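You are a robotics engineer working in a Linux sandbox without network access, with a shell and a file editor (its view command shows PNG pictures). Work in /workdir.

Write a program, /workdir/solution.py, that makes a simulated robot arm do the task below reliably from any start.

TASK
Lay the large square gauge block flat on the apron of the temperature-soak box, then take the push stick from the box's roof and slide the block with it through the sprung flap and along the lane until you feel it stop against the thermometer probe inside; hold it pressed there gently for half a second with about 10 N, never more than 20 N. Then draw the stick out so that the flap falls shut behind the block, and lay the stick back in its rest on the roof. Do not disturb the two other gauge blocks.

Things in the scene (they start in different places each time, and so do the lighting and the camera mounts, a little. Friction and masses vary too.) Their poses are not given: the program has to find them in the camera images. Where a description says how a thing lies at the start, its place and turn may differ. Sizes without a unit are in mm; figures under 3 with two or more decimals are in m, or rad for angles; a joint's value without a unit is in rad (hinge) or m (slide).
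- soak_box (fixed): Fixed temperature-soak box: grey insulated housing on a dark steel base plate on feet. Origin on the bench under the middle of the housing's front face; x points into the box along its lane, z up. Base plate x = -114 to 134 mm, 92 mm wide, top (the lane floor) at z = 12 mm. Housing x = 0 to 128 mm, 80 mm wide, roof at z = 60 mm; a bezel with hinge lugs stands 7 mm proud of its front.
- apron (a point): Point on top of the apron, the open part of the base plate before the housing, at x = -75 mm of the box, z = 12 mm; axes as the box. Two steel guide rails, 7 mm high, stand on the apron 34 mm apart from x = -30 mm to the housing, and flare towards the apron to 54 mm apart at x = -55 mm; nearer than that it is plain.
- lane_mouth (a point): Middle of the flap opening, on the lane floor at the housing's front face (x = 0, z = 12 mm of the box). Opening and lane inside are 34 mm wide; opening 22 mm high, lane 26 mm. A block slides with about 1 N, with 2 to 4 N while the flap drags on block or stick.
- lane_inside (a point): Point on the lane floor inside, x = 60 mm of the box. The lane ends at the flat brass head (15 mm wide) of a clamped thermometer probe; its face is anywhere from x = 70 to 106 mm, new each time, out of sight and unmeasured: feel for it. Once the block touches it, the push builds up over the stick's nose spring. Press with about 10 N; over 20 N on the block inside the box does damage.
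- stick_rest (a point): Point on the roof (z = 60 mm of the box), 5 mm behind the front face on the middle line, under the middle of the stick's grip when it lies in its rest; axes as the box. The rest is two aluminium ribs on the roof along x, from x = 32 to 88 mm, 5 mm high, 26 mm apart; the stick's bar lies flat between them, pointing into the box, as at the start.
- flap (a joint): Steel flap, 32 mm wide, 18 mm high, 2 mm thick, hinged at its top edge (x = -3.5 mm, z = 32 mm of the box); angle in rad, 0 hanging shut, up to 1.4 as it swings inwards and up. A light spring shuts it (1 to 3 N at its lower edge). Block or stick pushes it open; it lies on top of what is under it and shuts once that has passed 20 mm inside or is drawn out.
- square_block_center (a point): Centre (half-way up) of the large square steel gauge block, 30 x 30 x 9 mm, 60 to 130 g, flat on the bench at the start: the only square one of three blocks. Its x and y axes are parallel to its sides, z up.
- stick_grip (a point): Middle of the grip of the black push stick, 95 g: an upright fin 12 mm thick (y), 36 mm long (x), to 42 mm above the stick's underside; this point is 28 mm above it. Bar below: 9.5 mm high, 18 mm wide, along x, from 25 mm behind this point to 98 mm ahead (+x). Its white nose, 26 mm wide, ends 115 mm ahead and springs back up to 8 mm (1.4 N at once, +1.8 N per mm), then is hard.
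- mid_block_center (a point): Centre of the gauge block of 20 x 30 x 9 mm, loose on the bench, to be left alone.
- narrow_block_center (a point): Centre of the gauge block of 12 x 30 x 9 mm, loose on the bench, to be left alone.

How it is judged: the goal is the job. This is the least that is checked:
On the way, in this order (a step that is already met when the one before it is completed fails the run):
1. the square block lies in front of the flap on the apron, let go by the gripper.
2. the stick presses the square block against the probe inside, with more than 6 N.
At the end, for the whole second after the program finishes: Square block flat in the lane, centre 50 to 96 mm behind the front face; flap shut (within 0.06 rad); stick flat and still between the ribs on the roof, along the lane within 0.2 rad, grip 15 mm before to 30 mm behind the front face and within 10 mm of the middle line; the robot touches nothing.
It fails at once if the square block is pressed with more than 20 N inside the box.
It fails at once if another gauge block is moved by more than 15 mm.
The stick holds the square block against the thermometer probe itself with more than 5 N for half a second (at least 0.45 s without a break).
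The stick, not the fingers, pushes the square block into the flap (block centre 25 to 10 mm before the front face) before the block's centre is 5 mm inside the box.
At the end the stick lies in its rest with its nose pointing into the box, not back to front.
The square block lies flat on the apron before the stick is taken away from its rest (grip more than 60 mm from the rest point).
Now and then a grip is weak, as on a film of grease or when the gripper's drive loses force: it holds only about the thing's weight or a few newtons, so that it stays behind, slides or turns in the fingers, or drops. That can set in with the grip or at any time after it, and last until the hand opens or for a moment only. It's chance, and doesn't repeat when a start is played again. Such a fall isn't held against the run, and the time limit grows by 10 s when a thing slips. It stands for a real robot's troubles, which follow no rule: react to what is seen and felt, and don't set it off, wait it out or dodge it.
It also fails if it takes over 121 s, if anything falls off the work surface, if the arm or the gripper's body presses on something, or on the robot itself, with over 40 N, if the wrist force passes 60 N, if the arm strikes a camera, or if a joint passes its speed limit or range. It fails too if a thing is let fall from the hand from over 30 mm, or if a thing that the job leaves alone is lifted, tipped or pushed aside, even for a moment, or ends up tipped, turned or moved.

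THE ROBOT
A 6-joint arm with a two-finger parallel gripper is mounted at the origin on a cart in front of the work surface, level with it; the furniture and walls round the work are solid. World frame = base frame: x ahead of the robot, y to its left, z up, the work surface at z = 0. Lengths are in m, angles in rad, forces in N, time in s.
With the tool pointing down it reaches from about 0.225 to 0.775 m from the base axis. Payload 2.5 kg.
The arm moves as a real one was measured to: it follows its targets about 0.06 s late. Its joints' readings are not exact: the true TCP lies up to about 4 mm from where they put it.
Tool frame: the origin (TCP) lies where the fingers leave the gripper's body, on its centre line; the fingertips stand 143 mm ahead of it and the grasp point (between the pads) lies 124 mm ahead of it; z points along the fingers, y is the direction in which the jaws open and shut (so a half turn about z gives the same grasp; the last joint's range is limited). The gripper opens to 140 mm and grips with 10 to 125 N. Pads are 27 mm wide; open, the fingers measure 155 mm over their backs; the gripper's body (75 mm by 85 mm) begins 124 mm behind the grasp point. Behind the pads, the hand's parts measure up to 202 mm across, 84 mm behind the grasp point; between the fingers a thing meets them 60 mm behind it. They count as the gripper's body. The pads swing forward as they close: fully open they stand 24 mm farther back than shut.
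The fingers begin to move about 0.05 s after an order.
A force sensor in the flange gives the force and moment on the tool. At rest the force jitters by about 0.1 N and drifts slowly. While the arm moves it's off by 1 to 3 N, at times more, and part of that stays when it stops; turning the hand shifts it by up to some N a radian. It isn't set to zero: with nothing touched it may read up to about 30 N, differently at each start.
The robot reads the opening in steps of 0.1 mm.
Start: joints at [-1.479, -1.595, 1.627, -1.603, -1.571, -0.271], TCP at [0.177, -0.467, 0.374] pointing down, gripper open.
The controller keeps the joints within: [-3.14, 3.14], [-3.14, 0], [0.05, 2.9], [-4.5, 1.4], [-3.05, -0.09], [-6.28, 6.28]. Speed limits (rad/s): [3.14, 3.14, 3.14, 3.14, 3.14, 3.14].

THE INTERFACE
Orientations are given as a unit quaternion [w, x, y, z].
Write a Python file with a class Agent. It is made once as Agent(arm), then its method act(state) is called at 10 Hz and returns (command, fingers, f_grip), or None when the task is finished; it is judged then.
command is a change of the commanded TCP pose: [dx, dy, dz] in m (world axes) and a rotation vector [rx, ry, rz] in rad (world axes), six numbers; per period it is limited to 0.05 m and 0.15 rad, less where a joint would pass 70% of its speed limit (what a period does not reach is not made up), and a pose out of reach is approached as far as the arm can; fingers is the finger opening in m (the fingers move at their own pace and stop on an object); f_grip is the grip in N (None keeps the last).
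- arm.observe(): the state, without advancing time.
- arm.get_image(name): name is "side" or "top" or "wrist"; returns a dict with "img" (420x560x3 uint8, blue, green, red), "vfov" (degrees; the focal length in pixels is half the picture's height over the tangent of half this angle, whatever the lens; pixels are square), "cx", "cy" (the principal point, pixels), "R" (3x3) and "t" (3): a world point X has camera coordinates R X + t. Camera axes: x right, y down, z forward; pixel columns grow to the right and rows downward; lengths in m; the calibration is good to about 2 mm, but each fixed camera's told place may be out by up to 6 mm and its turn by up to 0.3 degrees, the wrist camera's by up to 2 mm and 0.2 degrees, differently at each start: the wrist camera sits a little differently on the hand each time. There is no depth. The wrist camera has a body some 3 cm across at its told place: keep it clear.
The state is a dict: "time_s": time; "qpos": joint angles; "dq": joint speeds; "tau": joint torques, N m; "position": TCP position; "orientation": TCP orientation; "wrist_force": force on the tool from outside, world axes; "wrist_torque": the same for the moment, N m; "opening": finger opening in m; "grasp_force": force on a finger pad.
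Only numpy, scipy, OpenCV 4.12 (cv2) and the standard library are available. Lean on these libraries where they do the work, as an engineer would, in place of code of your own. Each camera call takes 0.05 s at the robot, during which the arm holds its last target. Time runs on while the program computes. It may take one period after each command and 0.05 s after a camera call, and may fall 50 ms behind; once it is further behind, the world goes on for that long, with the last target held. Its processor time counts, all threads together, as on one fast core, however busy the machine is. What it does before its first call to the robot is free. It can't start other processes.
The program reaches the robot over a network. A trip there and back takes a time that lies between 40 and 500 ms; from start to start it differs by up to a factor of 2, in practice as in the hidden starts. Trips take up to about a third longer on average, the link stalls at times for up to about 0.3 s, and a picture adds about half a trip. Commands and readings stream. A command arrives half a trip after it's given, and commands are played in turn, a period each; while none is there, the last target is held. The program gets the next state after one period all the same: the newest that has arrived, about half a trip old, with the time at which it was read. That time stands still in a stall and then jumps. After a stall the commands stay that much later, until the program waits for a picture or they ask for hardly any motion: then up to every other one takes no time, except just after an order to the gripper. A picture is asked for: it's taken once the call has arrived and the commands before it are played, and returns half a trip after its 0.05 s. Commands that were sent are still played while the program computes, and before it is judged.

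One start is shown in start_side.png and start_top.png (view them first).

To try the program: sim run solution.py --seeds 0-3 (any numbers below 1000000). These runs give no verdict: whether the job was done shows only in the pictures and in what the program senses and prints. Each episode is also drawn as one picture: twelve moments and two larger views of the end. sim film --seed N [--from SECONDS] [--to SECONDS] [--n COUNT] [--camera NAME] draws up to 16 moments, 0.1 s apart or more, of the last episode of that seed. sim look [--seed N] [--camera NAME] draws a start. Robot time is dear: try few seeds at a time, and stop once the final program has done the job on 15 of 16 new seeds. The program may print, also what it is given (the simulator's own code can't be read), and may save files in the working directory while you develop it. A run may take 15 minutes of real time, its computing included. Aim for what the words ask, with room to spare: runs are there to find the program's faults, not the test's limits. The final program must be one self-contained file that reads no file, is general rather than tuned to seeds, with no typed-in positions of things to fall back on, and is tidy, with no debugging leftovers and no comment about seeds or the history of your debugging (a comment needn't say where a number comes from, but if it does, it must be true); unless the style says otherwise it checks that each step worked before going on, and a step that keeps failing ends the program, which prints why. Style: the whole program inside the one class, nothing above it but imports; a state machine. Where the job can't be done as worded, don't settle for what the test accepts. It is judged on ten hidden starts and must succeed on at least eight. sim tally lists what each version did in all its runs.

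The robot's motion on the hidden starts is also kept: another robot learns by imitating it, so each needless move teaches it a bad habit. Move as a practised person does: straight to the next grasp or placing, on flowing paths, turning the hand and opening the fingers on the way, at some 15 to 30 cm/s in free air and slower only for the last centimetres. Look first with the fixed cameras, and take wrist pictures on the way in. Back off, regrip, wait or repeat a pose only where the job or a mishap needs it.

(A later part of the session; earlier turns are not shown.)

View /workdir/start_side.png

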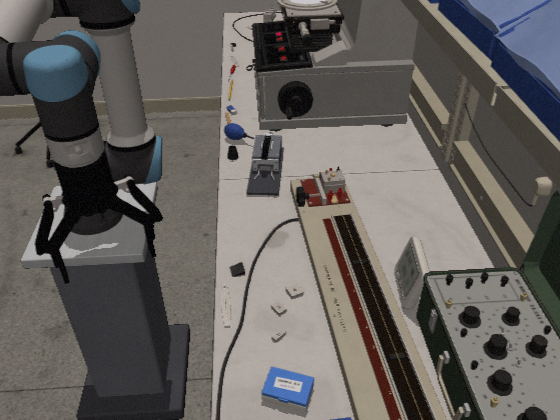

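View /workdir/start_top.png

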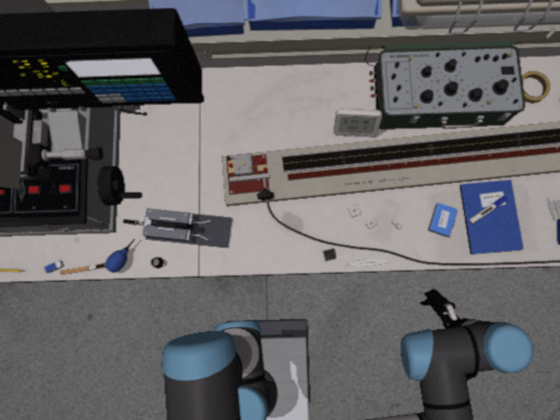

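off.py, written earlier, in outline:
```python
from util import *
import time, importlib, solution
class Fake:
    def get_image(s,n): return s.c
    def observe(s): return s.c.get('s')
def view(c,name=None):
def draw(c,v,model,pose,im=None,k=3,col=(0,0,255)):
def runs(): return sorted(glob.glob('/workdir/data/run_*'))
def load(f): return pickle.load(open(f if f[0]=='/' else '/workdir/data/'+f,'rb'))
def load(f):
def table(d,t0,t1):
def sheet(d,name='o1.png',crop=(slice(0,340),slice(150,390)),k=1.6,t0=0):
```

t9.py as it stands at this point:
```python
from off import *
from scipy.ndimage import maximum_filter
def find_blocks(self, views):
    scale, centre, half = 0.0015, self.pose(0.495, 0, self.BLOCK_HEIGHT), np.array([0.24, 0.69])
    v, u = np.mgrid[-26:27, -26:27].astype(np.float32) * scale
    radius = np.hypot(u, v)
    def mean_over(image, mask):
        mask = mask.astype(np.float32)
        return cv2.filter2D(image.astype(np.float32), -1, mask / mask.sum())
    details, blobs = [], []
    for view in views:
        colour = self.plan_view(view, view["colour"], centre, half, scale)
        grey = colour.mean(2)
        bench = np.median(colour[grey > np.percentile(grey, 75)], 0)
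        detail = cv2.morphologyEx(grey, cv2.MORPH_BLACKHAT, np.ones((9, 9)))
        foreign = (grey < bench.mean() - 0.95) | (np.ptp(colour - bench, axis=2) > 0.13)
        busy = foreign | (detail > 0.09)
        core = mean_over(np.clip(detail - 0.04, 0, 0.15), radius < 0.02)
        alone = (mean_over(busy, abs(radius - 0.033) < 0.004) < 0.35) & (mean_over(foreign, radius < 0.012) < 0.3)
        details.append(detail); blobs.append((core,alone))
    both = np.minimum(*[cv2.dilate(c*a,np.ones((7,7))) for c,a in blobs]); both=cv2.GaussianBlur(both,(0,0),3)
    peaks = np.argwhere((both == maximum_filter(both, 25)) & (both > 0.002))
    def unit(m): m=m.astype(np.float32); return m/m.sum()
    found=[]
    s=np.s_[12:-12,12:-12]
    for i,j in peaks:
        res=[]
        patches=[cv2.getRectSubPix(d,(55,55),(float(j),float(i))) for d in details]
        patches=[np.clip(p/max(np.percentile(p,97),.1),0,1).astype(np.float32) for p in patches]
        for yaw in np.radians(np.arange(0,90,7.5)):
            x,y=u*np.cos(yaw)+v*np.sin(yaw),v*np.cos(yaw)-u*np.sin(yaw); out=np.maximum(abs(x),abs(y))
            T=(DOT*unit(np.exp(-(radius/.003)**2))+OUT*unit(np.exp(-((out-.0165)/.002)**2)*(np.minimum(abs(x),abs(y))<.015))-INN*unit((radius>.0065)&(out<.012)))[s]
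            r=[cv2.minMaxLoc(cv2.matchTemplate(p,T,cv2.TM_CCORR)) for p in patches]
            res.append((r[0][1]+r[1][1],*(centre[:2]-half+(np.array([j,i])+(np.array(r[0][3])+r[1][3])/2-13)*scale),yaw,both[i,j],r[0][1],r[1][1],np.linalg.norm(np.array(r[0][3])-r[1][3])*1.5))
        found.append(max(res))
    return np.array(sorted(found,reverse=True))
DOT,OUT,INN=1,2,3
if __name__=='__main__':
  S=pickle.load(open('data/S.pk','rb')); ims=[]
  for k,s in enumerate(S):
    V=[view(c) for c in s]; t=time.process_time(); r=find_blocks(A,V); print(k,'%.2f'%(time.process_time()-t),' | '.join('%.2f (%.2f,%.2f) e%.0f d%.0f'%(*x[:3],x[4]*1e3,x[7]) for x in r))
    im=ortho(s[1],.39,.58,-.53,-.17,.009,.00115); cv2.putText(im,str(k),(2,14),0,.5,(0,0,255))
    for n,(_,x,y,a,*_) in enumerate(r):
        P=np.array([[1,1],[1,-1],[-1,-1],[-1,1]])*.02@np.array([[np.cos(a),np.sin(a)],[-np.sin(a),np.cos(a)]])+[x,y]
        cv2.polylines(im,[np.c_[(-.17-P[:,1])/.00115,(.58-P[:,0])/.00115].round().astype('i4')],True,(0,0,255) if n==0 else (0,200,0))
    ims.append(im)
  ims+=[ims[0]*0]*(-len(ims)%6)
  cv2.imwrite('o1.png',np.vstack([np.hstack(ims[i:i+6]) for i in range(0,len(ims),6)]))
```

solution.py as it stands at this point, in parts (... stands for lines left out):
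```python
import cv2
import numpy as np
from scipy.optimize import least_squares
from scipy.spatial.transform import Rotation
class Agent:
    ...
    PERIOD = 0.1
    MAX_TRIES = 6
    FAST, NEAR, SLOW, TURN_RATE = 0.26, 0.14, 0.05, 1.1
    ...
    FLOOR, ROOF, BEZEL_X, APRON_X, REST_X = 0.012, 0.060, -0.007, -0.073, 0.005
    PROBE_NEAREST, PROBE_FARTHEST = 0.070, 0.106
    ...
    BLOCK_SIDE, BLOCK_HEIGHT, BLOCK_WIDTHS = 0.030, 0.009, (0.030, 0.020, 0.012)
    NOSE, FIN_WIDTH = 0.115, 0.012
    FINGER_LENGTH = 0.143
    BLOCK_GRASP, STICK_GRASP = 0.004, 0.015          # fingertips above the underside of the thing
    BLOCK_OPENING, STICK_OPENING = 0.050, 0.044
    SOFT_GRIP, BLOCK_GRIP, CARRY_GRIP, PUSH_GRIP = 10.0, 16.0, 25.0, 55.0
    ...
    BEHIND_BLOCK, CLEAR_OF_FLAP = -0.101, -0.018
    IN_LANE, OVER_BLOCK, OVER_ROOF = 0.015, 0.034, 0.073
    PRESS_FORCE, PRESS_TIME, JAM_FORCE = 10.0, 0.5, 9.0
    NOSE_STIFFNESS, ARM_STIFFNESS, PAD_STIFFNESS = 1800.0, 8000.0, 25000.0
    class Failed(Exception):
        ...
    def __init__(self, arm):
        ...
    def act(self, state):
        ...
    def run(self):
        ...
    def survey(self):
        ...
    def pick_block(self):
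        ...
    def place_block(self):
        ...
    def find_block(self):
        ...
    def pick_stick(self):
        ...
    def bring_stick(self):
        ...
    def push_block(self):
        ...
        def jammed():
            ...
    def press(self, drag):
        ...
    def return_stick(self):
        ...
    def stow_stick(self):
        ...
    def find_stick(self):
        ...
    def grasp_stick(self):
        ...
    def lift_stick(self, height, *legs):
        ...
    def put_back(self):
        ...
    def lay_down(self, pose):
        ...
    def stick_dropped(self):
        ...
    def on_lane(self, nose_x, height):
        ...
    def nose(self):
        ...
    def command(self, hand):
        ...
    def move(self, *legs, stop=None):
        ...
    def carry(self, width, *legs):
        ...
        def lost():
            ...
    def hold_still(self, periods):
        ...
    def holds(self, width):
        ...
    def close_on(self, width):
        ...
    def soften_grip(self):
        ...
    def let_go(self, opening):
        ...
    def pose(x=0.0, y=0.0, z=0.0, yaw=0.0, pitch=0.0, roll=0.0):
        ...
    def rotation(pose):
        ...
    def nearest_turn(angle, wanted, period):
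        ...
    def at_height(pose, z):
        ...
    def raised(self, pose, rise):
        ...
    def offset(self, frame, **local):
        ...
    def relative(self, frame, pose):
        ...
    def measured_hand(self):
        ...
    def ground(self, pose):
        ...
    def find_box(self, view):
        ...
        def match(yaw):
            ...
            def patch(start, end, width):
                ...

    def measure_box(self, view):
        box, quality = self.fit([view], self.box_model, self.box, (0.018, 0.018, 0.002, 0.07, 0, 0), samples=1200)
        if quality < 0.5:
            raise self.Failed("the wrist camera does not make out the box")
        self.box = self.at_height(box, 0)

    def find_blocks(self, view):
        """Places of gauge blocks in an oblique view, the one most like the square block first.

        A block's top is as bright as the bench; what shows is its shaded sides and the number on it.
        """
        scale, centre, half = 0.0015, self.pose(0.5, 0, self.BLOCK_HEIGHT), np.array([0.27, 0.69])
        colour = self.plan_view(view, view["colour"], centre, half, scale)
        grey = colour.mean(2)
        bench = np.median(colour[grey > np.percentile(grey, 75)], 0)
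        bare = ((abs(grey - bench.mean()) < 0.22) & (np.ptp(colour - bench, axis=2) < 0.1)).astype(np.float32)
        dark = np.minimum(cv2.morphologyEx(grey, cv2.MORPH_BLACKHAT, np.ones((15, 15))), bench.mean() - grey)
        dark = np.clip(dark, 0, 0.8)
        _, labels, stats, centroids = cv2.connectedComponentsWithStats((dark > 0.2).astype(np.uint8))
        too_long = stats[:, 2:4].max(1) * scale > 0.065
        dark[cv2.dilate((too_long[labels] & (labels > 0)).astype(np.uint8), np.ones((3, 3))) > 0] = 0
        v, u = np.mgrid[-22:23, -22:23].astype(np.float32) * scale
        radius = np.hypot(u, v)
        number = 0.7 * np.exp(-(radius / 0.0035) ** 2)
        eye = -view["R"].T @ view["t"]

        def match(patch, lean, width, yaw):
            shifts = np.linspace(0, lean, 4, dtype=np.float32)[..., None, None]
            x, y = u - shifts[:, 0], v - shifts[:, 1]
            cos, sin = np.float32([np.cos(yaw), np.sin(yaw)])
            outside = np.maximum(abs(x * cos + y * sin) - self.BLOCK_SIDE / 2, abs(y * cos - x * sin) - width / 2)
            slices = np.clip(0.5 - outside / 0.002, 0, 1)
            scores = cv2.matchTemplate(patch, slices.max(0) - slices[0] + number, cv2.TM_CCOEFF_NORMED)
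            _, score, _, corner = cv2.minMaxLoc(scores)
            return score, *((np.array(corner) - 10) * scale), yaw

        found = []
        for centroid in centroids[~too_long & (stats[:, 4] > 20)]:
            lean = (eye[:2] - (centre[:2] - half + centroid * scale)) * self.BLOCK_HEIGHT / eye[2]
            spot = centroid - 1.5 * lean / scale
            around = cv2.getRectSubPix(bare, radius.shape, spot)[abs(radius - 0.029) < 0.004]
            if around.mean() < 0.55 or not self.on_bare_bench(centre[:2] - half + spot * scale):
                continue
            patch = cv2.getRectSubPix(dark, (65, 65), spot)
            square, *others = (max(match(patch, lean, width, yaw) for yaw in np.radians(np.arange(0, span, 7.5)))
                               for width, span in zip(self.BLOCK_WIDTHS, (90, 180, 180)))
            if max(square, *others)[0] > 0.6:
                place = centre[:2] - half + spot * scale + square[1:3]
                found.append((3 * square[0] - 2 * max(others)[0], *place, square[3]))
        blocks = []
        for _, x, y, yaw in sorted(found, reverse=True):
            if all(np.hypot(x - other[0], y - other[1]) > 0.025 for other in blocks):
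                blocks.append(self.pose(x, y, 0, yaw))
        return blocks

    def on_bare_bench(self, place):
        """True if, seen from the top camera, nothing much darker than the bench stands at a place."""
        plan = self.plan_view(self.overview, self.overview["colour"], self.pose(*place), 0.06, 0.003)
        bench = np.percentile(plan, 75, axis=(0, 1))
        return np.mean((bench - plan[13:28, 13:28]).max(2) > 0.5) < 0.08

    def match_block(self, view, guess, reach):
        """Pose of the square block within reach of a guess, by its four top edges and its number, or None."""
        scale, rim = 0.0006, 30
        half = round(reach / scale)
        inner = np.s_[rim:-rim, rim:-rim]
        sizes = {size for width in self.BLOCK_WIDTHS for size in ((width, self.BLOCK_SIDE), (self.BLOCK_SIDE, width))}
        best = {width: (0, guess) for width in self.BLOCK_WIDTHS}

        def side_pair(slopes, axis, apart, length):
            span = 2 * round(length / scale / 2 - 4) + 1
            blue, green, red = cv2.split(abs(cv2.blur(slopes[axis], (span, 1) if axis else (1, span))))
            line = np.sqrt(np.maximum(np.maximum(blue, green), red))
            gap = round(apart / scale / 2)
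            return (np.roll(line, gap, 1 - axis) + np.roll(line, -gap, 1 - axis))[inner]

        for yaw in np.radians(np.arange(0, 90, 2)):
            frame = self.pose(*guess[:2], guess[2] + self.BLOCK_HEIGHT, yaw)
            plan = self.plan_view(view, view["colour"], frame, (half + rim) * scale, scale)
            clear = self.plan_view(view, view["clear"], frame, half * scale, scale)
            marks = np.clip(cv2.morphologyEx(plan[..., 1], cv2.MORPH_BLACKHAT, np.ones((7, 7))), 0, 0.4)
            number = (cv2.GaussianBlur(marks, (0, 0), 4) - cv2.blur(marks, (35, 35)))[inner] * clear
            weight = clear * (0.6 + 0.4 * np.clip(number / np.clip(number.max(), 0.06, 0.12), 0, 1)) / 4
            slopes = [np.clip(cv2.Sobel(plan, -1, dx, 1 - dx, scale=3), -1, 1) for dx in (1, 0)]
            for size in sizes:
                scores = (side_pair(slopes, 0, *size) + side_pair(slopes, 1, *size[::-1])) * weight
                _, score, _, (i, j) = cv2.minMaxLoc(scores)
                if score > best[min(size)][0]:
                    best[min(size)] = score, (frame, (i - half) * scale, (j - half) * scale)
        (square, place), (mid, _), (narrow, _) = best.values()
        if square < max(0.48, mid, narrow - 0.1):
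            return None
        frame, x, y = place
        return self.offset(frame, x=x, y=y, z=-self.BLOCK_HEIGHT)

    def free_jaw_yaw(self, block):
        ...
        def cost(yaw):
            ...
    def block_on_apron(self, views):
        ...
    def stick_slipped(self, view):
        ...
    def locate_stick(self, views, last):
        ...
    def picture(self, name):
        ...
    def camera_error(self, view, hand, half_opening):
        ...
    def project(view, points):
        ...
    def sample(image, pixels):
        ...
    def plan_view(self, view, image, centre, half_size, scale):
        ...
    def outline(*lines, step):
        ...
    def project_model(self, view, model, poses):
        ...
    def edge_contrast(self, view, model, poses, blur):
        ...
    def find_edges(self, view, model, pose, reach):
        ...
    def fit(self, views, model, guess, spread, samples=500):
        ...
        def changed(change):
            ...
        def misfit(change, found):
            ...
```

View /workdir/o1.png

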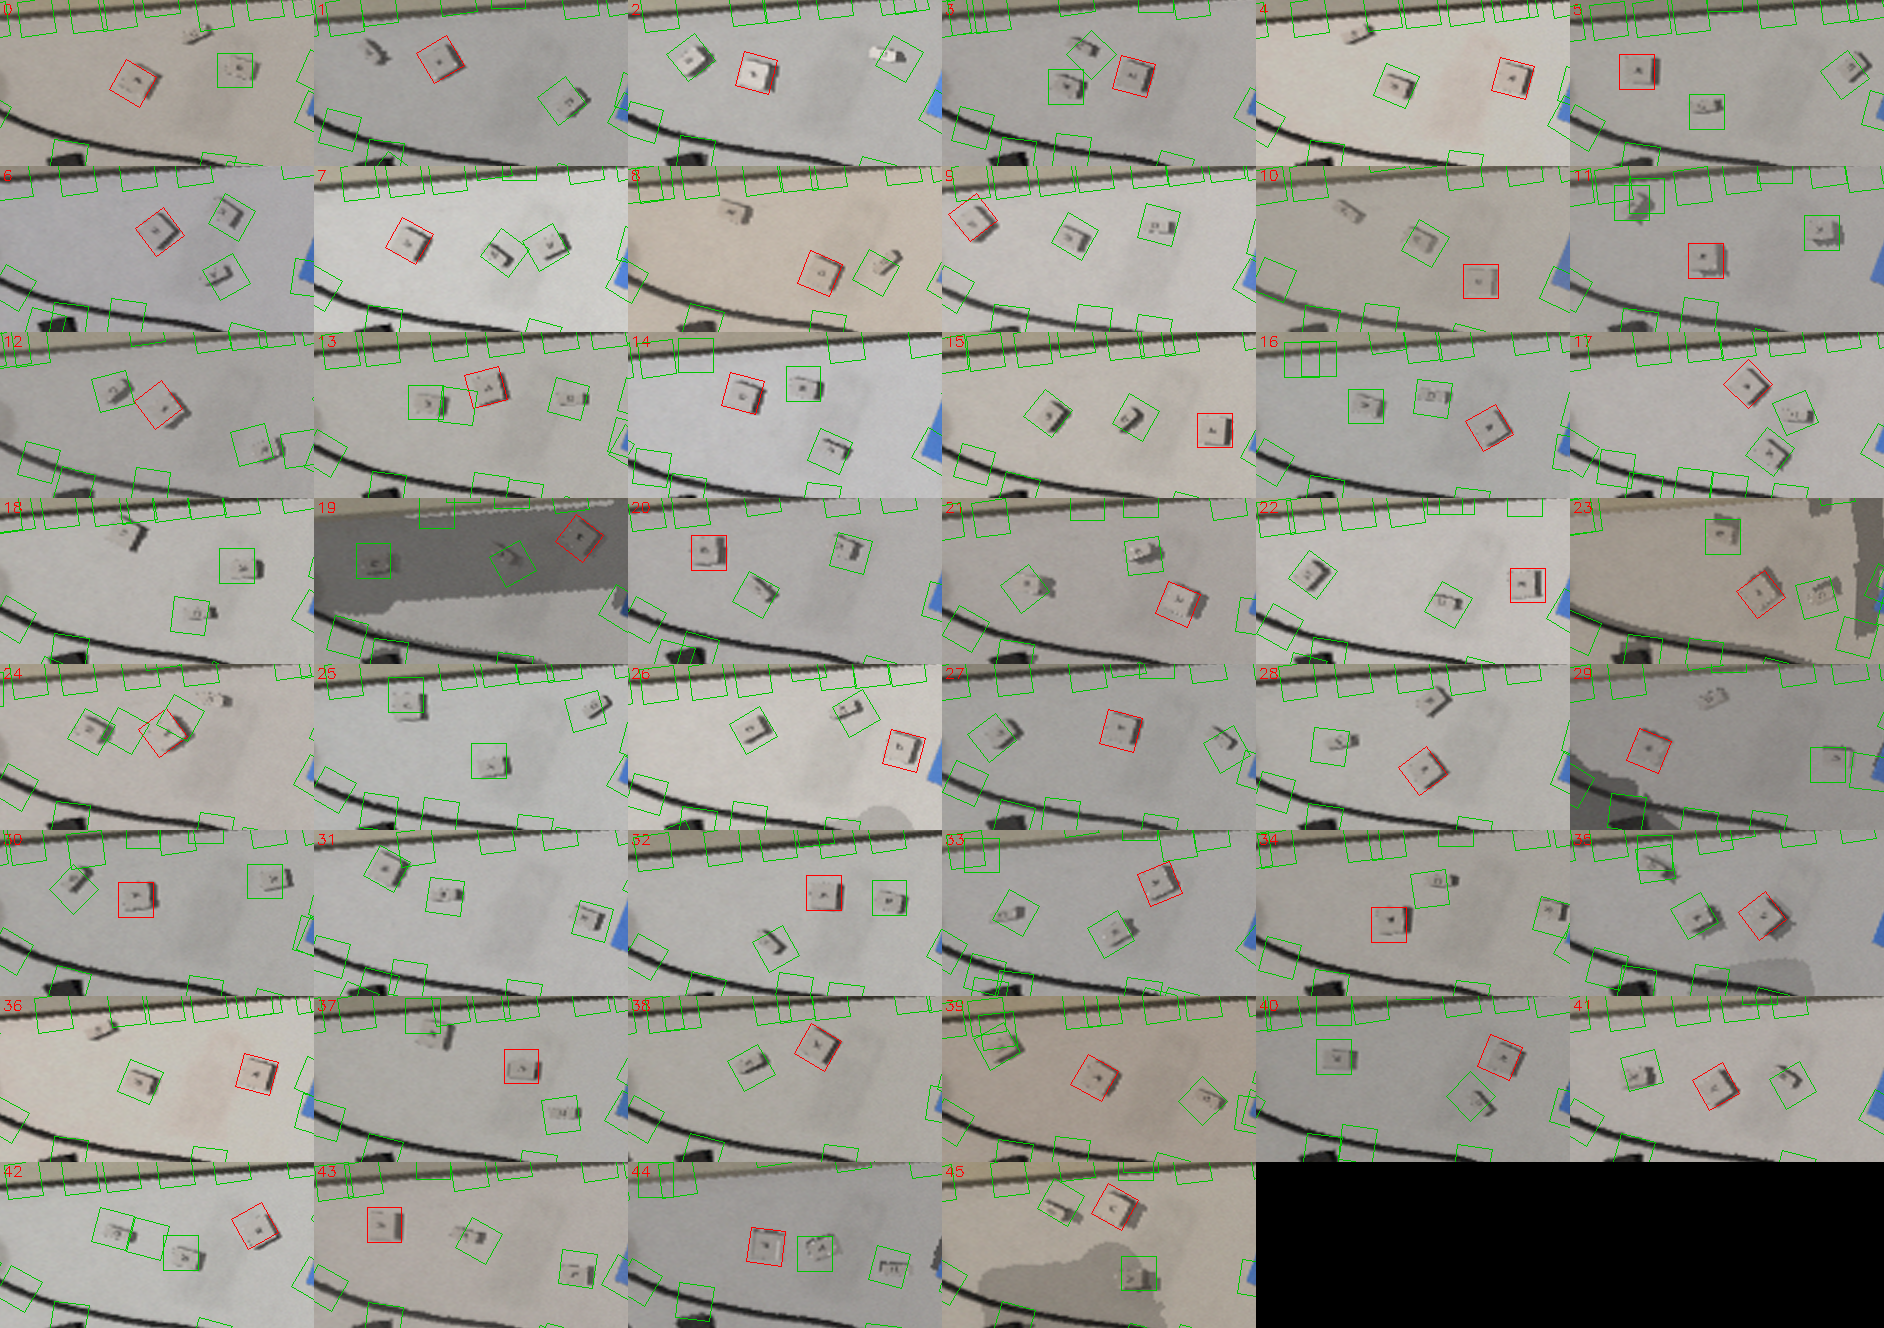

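```bash
cd /workdir; python3 - <<'E'
s=open('solution.py').read()
a=s.index('    def find_blocks'); b=s.index('    def match_block')
s=s[:a]+'''    def find_blocks(self, views):
        """Places where both fixed cameras see something like the square block, the best first.

        A block's top is as bright as the bench: what shows is its number, a clean face and an outline.
        """
        scale, centre, half = 0.0015, self.pose(0.5, 0, self.BLOCK_HEIGHT), np.array([0.24, 0.69])
        v, u = np.mgrid[-14:15, -14:15] * scale
        radius = np.hypot(u, v)
        yaws = np.radians(np.arange(0, 90, 7.5))
        kernels = []
        for yaw in yaws:
            x, y = abs(u * np.cos(yaw) + v * np.sin(yaw)), abs(v * np.cos(yaw) - u * np.sin(yaw))
            number = np.exp(-(radius / 0.003) ** 2)
            face = (radius > 0.0065) & (np.maximum(x, y) < 0.012)
            rim = np.exp(-((np.maximum(x, y) - 0.0165) / 0.002) ** 2) * (np.minimum(x, y) < 0.015)
            kernels.append(number / number.sum() - 3 * face / face.sum() + 2 * rim / rim.sum())
        likeness = []
        for view in views:
            colour = self.plan_view(view, view["colour"], centre, half, scale)
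            grey = colour.mean(2)
            bench = np.median(colour[grey > np.percentile(grey, 75)], 0)
            not_bench = (grey < bench.mean() - 1) | (np.ptp(colour - bench, axis=2) > 0.15)
            possible = cv2.blur(not_bench.astype(np.float32), (17, 17)) < 0.3
            marks = cv2.morphologyEx(grey, cv2.MORPH_BLACKHAT, np.ones((9, 9)))
            marks = np.minimum(marks / np.clip(0.6 * cv2.dilate(marks, np.ones((21, 21))), 0.1, 0.25), 1)
            likeness.append([cv2.filter2D(marks, -1, kernel) * possible for kernel in kernels])
        # The cameras' told poses disagree by up to a centimetre or so.
        both = np.array([sum(cv2.dilate(scores, np.ones((11, 11))) for scores in pair) for pair in zip(*likeness)])
        best, blocks = cv2.GaussianBlur(both.max(0), (0, 0), 2), []
        for _ in range(4):
            _, score, _, (i, j) = cv2.minMaxLoc(best)
            if score < 1.5:
                break
            blocks.append(self.pose(*(centre[:2] - half + np.array([i, j]) * scale), 0, yaws[both[:, j, i].argmax()]))
            cv2.circle(best, (i, j), 24, 0, -1)
        return blocks

'''+s[b:]
open('solution.py','w').write(s)
E
cat > t9.py <<'E'
from off import *
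src=open('solution.py').read().replace('            cv2.circle(best','            self.sc.append(score)\n            cv2.circle(best'); ns={}; exec(src,ns); A=ns['Agent'](F)
S=pickle.load(open('data/S.pk','rb')); ims=[]
for k,s in enumerate(S):
    V=[view(c) for c in s]; t=time.process_time(); A.sc=[]; r=A.find_blocks(V); print(k,'%.2f'%(time.process_time()-t),' | '.join('%.2f (%.2f,%.2f)'%(q,*x[:2]) for q,x in zip(A.sc,r)))
    im=ortho(s[1],.39,.58,-.53,-.17,.009,.00115); cv2.putText(im,str(k),(2,14),0,.5,(0,0,255))
    for n,(x,y,_,a,*_) in enumerate(r):
        P=np.array([[1,1],[1,-1],[-1,-1],[-1,1]])*.02@np.array([[np.cos(a),np.sin(a)],[-np.sin(a),np.cos(a)]])+[x,y]
        cv2.polylines(im,[np.c_[(-.17-P[:,1])/.00115,(.58-P[:,0])/.00115].round().astype('i4')],True,(0,0,255) if n==0 else (0,200,0))
    ims.append(im)
ims+=[ims[0]*0]*(-len(ims)%6)
cv2.imwrite('o1.png',np.vstack([np.hstack(ims[i:i+6]) for i in range(0,len(ims),6)]))
E
python3 t9.py
```

View /workdir/o1.png

```text
0 0.41 2.99 (0.48,-0.32) | 2.06 (0.54,-0.05) | 2.00 (0.33,-0.62) | 1.98 (0.33,-0.67)
1 0.39 2.75 (0.51,-0.31) | 2.16 (0.48,0.14) | 2.15 (0.47,-0.46) | 2.12 (0.38,0.57)
2 0.39 3.03 (0.50,-0.32) | 2.42 (0.51,-0.24) | 2.22 (0.47,0.15) | 1.99 (0.43,0.13)
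3 0.39 3.03 (0.49,-0.39) | 2.31 (0.33,-0.64) | 2.27 (0.33,-0.56) | 2.21 (0.33,-0.60)
4 0.39 3.23 (0.49,-0.46) | 2.04 (0.37,0.55) | 1.93 (0.33,-0.67) | 1.92 (0.54,-0.08)
5 0.39 2.77 (0.50,-0.25) | 2.24 (0.48,0.12) | 2.15 (0.32,-0.67) | 2.08 (0.47,0.09)
6 0.39 3.12 (0.50,-0.35) | 2.08 (0.33,-0.55) | 2.02 (0.74,-0.68) | 2.01 (0.47,0.17)
7 0.39 3.15 (0.49,-0.28) | 2.20 (0.33,-0.58) | 2.20 (0.47,0.17) | 2.06 (0.29,-0.29)
8 0.39 3.12 (0.46,-0.39) | 2.39 (0.40,-0.25) | 2.32 (0.46,0.17) | 2.31 (0.33,-0.60)
9 0.38 2.65 (0.52,-0.21) | 2.47 (0.47,0.14) | 2.29 (0.40,-0.25) | 2.18 (0.33,-0.58)
10 0.39 2.81 (0.45,-0.43) | 2.11 (0.48,0.18) | 2.02 (0.37,0.56) | 2.01 (0.33,-0.59)
11 0.39 3.00 (0.47,-0.33) | 2.37 (0.50,-0.46) | 2.11 (0.46,0.17) | 2.08 (0.54,-0.08)
12 0.39 2.38 (0.49,-0.36) | 2.23 (0.33,-0.56) | 2.02 (0.45,0.10) | 2.02 (0.35,-0.36)
13 0.39 2.94 (0.52,-0.37) | 2.09 (0.50,-0.30) | 2.07 (0.33,-0.66) | 2.06 (0.33,-0.54)
14 0.39 2.96 (0.51,-0.30) | 2.16 (0.32,-0.59) | 2.11 (0.33,-0.55) | 2.04 (0.32,-0.64)
15 0.39 2.99 (0.47,-0.48) | 2.36 (0.33,-0.57) | 2.26 (0.49,-0.29) | 2.15 (0.56,-0.04)
16 0.39 2.82 (0.47,-0.44) | 1.97 (0.48,0.13) | 1.96 (0.53,-0.05) | 1.96 (0.50,-0.30)
17 0.39 3.08 (0.52,-0.37) | 2.34 (0.43,0.05) | 2.04 (0.44,-0.40) | 2.00 (0.45,0.09)
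18 0.39 2.40 (0.54,-0.30) | 2.18 (0.33,-0.61) | 2.00 (0.40,-0.24) | 1.91 (0.65,0.14)
19 0.39 3.21 (0.53,-0.47) | 2.31 (0.47,0.13) | 2.18 (0.33,-0.57) | 2.11 (0.51,0.20)
20 0.39 2.95 (0.52,-0.26) | 2.37 (0.32,-0.67) | 2.23 (0.33,-0.59) | 1.99 (0.65,-0.01)
21 0.39 3.12 (0.46,-0.44) | 2.30 (0.53,-0.06) | 2.07 (0.33,-0.58) | 2.04 (0.39,-0.27)
22 0.39 2.79 (0.48,-0.48) | 2.30 (0.43,0.12) | 2.09 (0.33,-0.62) | 2.09 (0.54,-0.08)
23 0.40 3.30 (0.47,-0.39) | 2.33 (0.54,-0.34) | 2.20 (0.46,0.14) | 2.18 (0.33,-0.62)
24 0.39 3.20 (0.50,-0.36) | 2.29 (0.33,-0.62) | 2.28 (0.50,0.23) | 2.17 (0.33,-0.65)
25 0.38 3.15 (0.54,-0.27) | 2.17 (0.33,-0.63) | 1.98 (0.33,-0.66) | 1.92 (0.46,0.13)
26 0.42 3.06 (0.48,-0.49) | 1.93 (0.48,0.19) | 1.92 (0.53,-0.07) | 1.91 (0.73,0.50)
27 0.41 2.89 (0.50,-0.37) | 2.29 (0.40,-0.25) | 1.99 (0.47,0.17) | 1.95 (0.54,-0.06)
28 0.40 2.88 (0.46,-0.36) | 2.06 (0.33,-0.55) | 2.00 (0.54,-0.37) | 1.93 (0.33,-0.65)
29 0.40 2.82 (0.48,-0.26) | 2.22 (0.38,-0.29) | 2.17 (0.48,0.12) | 2.15 (0.33,-0.66)
30 0.39 2.99 (0.50,-0.33) | 2.20 (0.46,0.15) | 2.06 (0.51,0.18) | 1.99 (0.54,-0.05)
31 0.39 3.17 (0.54,-0.25) | 2.21 (0.33,-0.58) | 2.09 (0.33,-0.55) | 2.09 (0.46,0.18)
32 0.39 3.13 (0.51,-0.40) | 2.33 (0.33,-0.64) | 2.09 (0.32,-0.69) | 2.03 (0.50,-0.47)
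33 0.40 2.73 (0.52,-0.42) | 2.26 (0.33,-0.56) | 2.25 (0.48,0.08) | 2.16 (0.33,-0.60)
34 0.39 2.83 (0.47,-0.32) | 2.15 (0.33,-0.58) | 2.04 (0.38,0.53) | 2.04 (0.46,0.09)
35 0.39 3.16 (0.48,-0.39) | 2.71 (0.48,-0.31) | 2.19 (0.48,0.15) | 2.08 (0.34,-0.35)
36 0.39 3.22 (0.49,-0.46) | 2.02 (0.37,0.55) | 1.92 (0.54,-0.08) | 1.89 (0.40,0.14)
37 0.39 2.49 (0.54,-0.30) | 2.05 (0.50,-0.41) | 2.00 (0.49,0.12) | 1.98 (0.33,-0.54)
38 0.40 2.97 (0.52,-0.39) | 2.23 (0.33,-0.60) | 2.15 (0.33,-0.64) | 2.10 (0.54,-0.06)
39 0.40 2.84 (0.49,-0.34) | 2.28 (0.42,0.11) | 2.24 (0.32,-0.58) | 2.12 (0.32,-0.63)
40 0.39 3.02 (0.51,-0.45) | 2.16 (0.48,0.11) | 2.16 (0.33,-0.58) | 1.94 (0.44,0.08)
41 0.39 2.92 (0.48,-0.34) | 2.13 (0.33,-0.56) | 2.06 (0.33,-0.64) | 2.04 (0.35,0.39)
42 0.39 2.75 (0.51,-0.46) | 2.14 (0.33,-0.57) | 1.94 (0.43,0.16) | 1.90 (0.33,-0.53)
43 0.39 3.05 (0.51,-0.25) | 2.49 (0.40,-0.25) | 2.25 (0.44,0.10) | 1.95 (0.32,-0.68)
44 0.39 2.60 (0.48,-0.33) | 2.31 (0.48,0.10) | 2.21 (0.33,-0.59) | 2.06 (0.52,0.16)
45 0.39 3.05 (0.53,-0.37) | 2.26 (0.33,-0.56) | 2.21 (0.37,0.53) | 2.16 (0.45,0.18)
```

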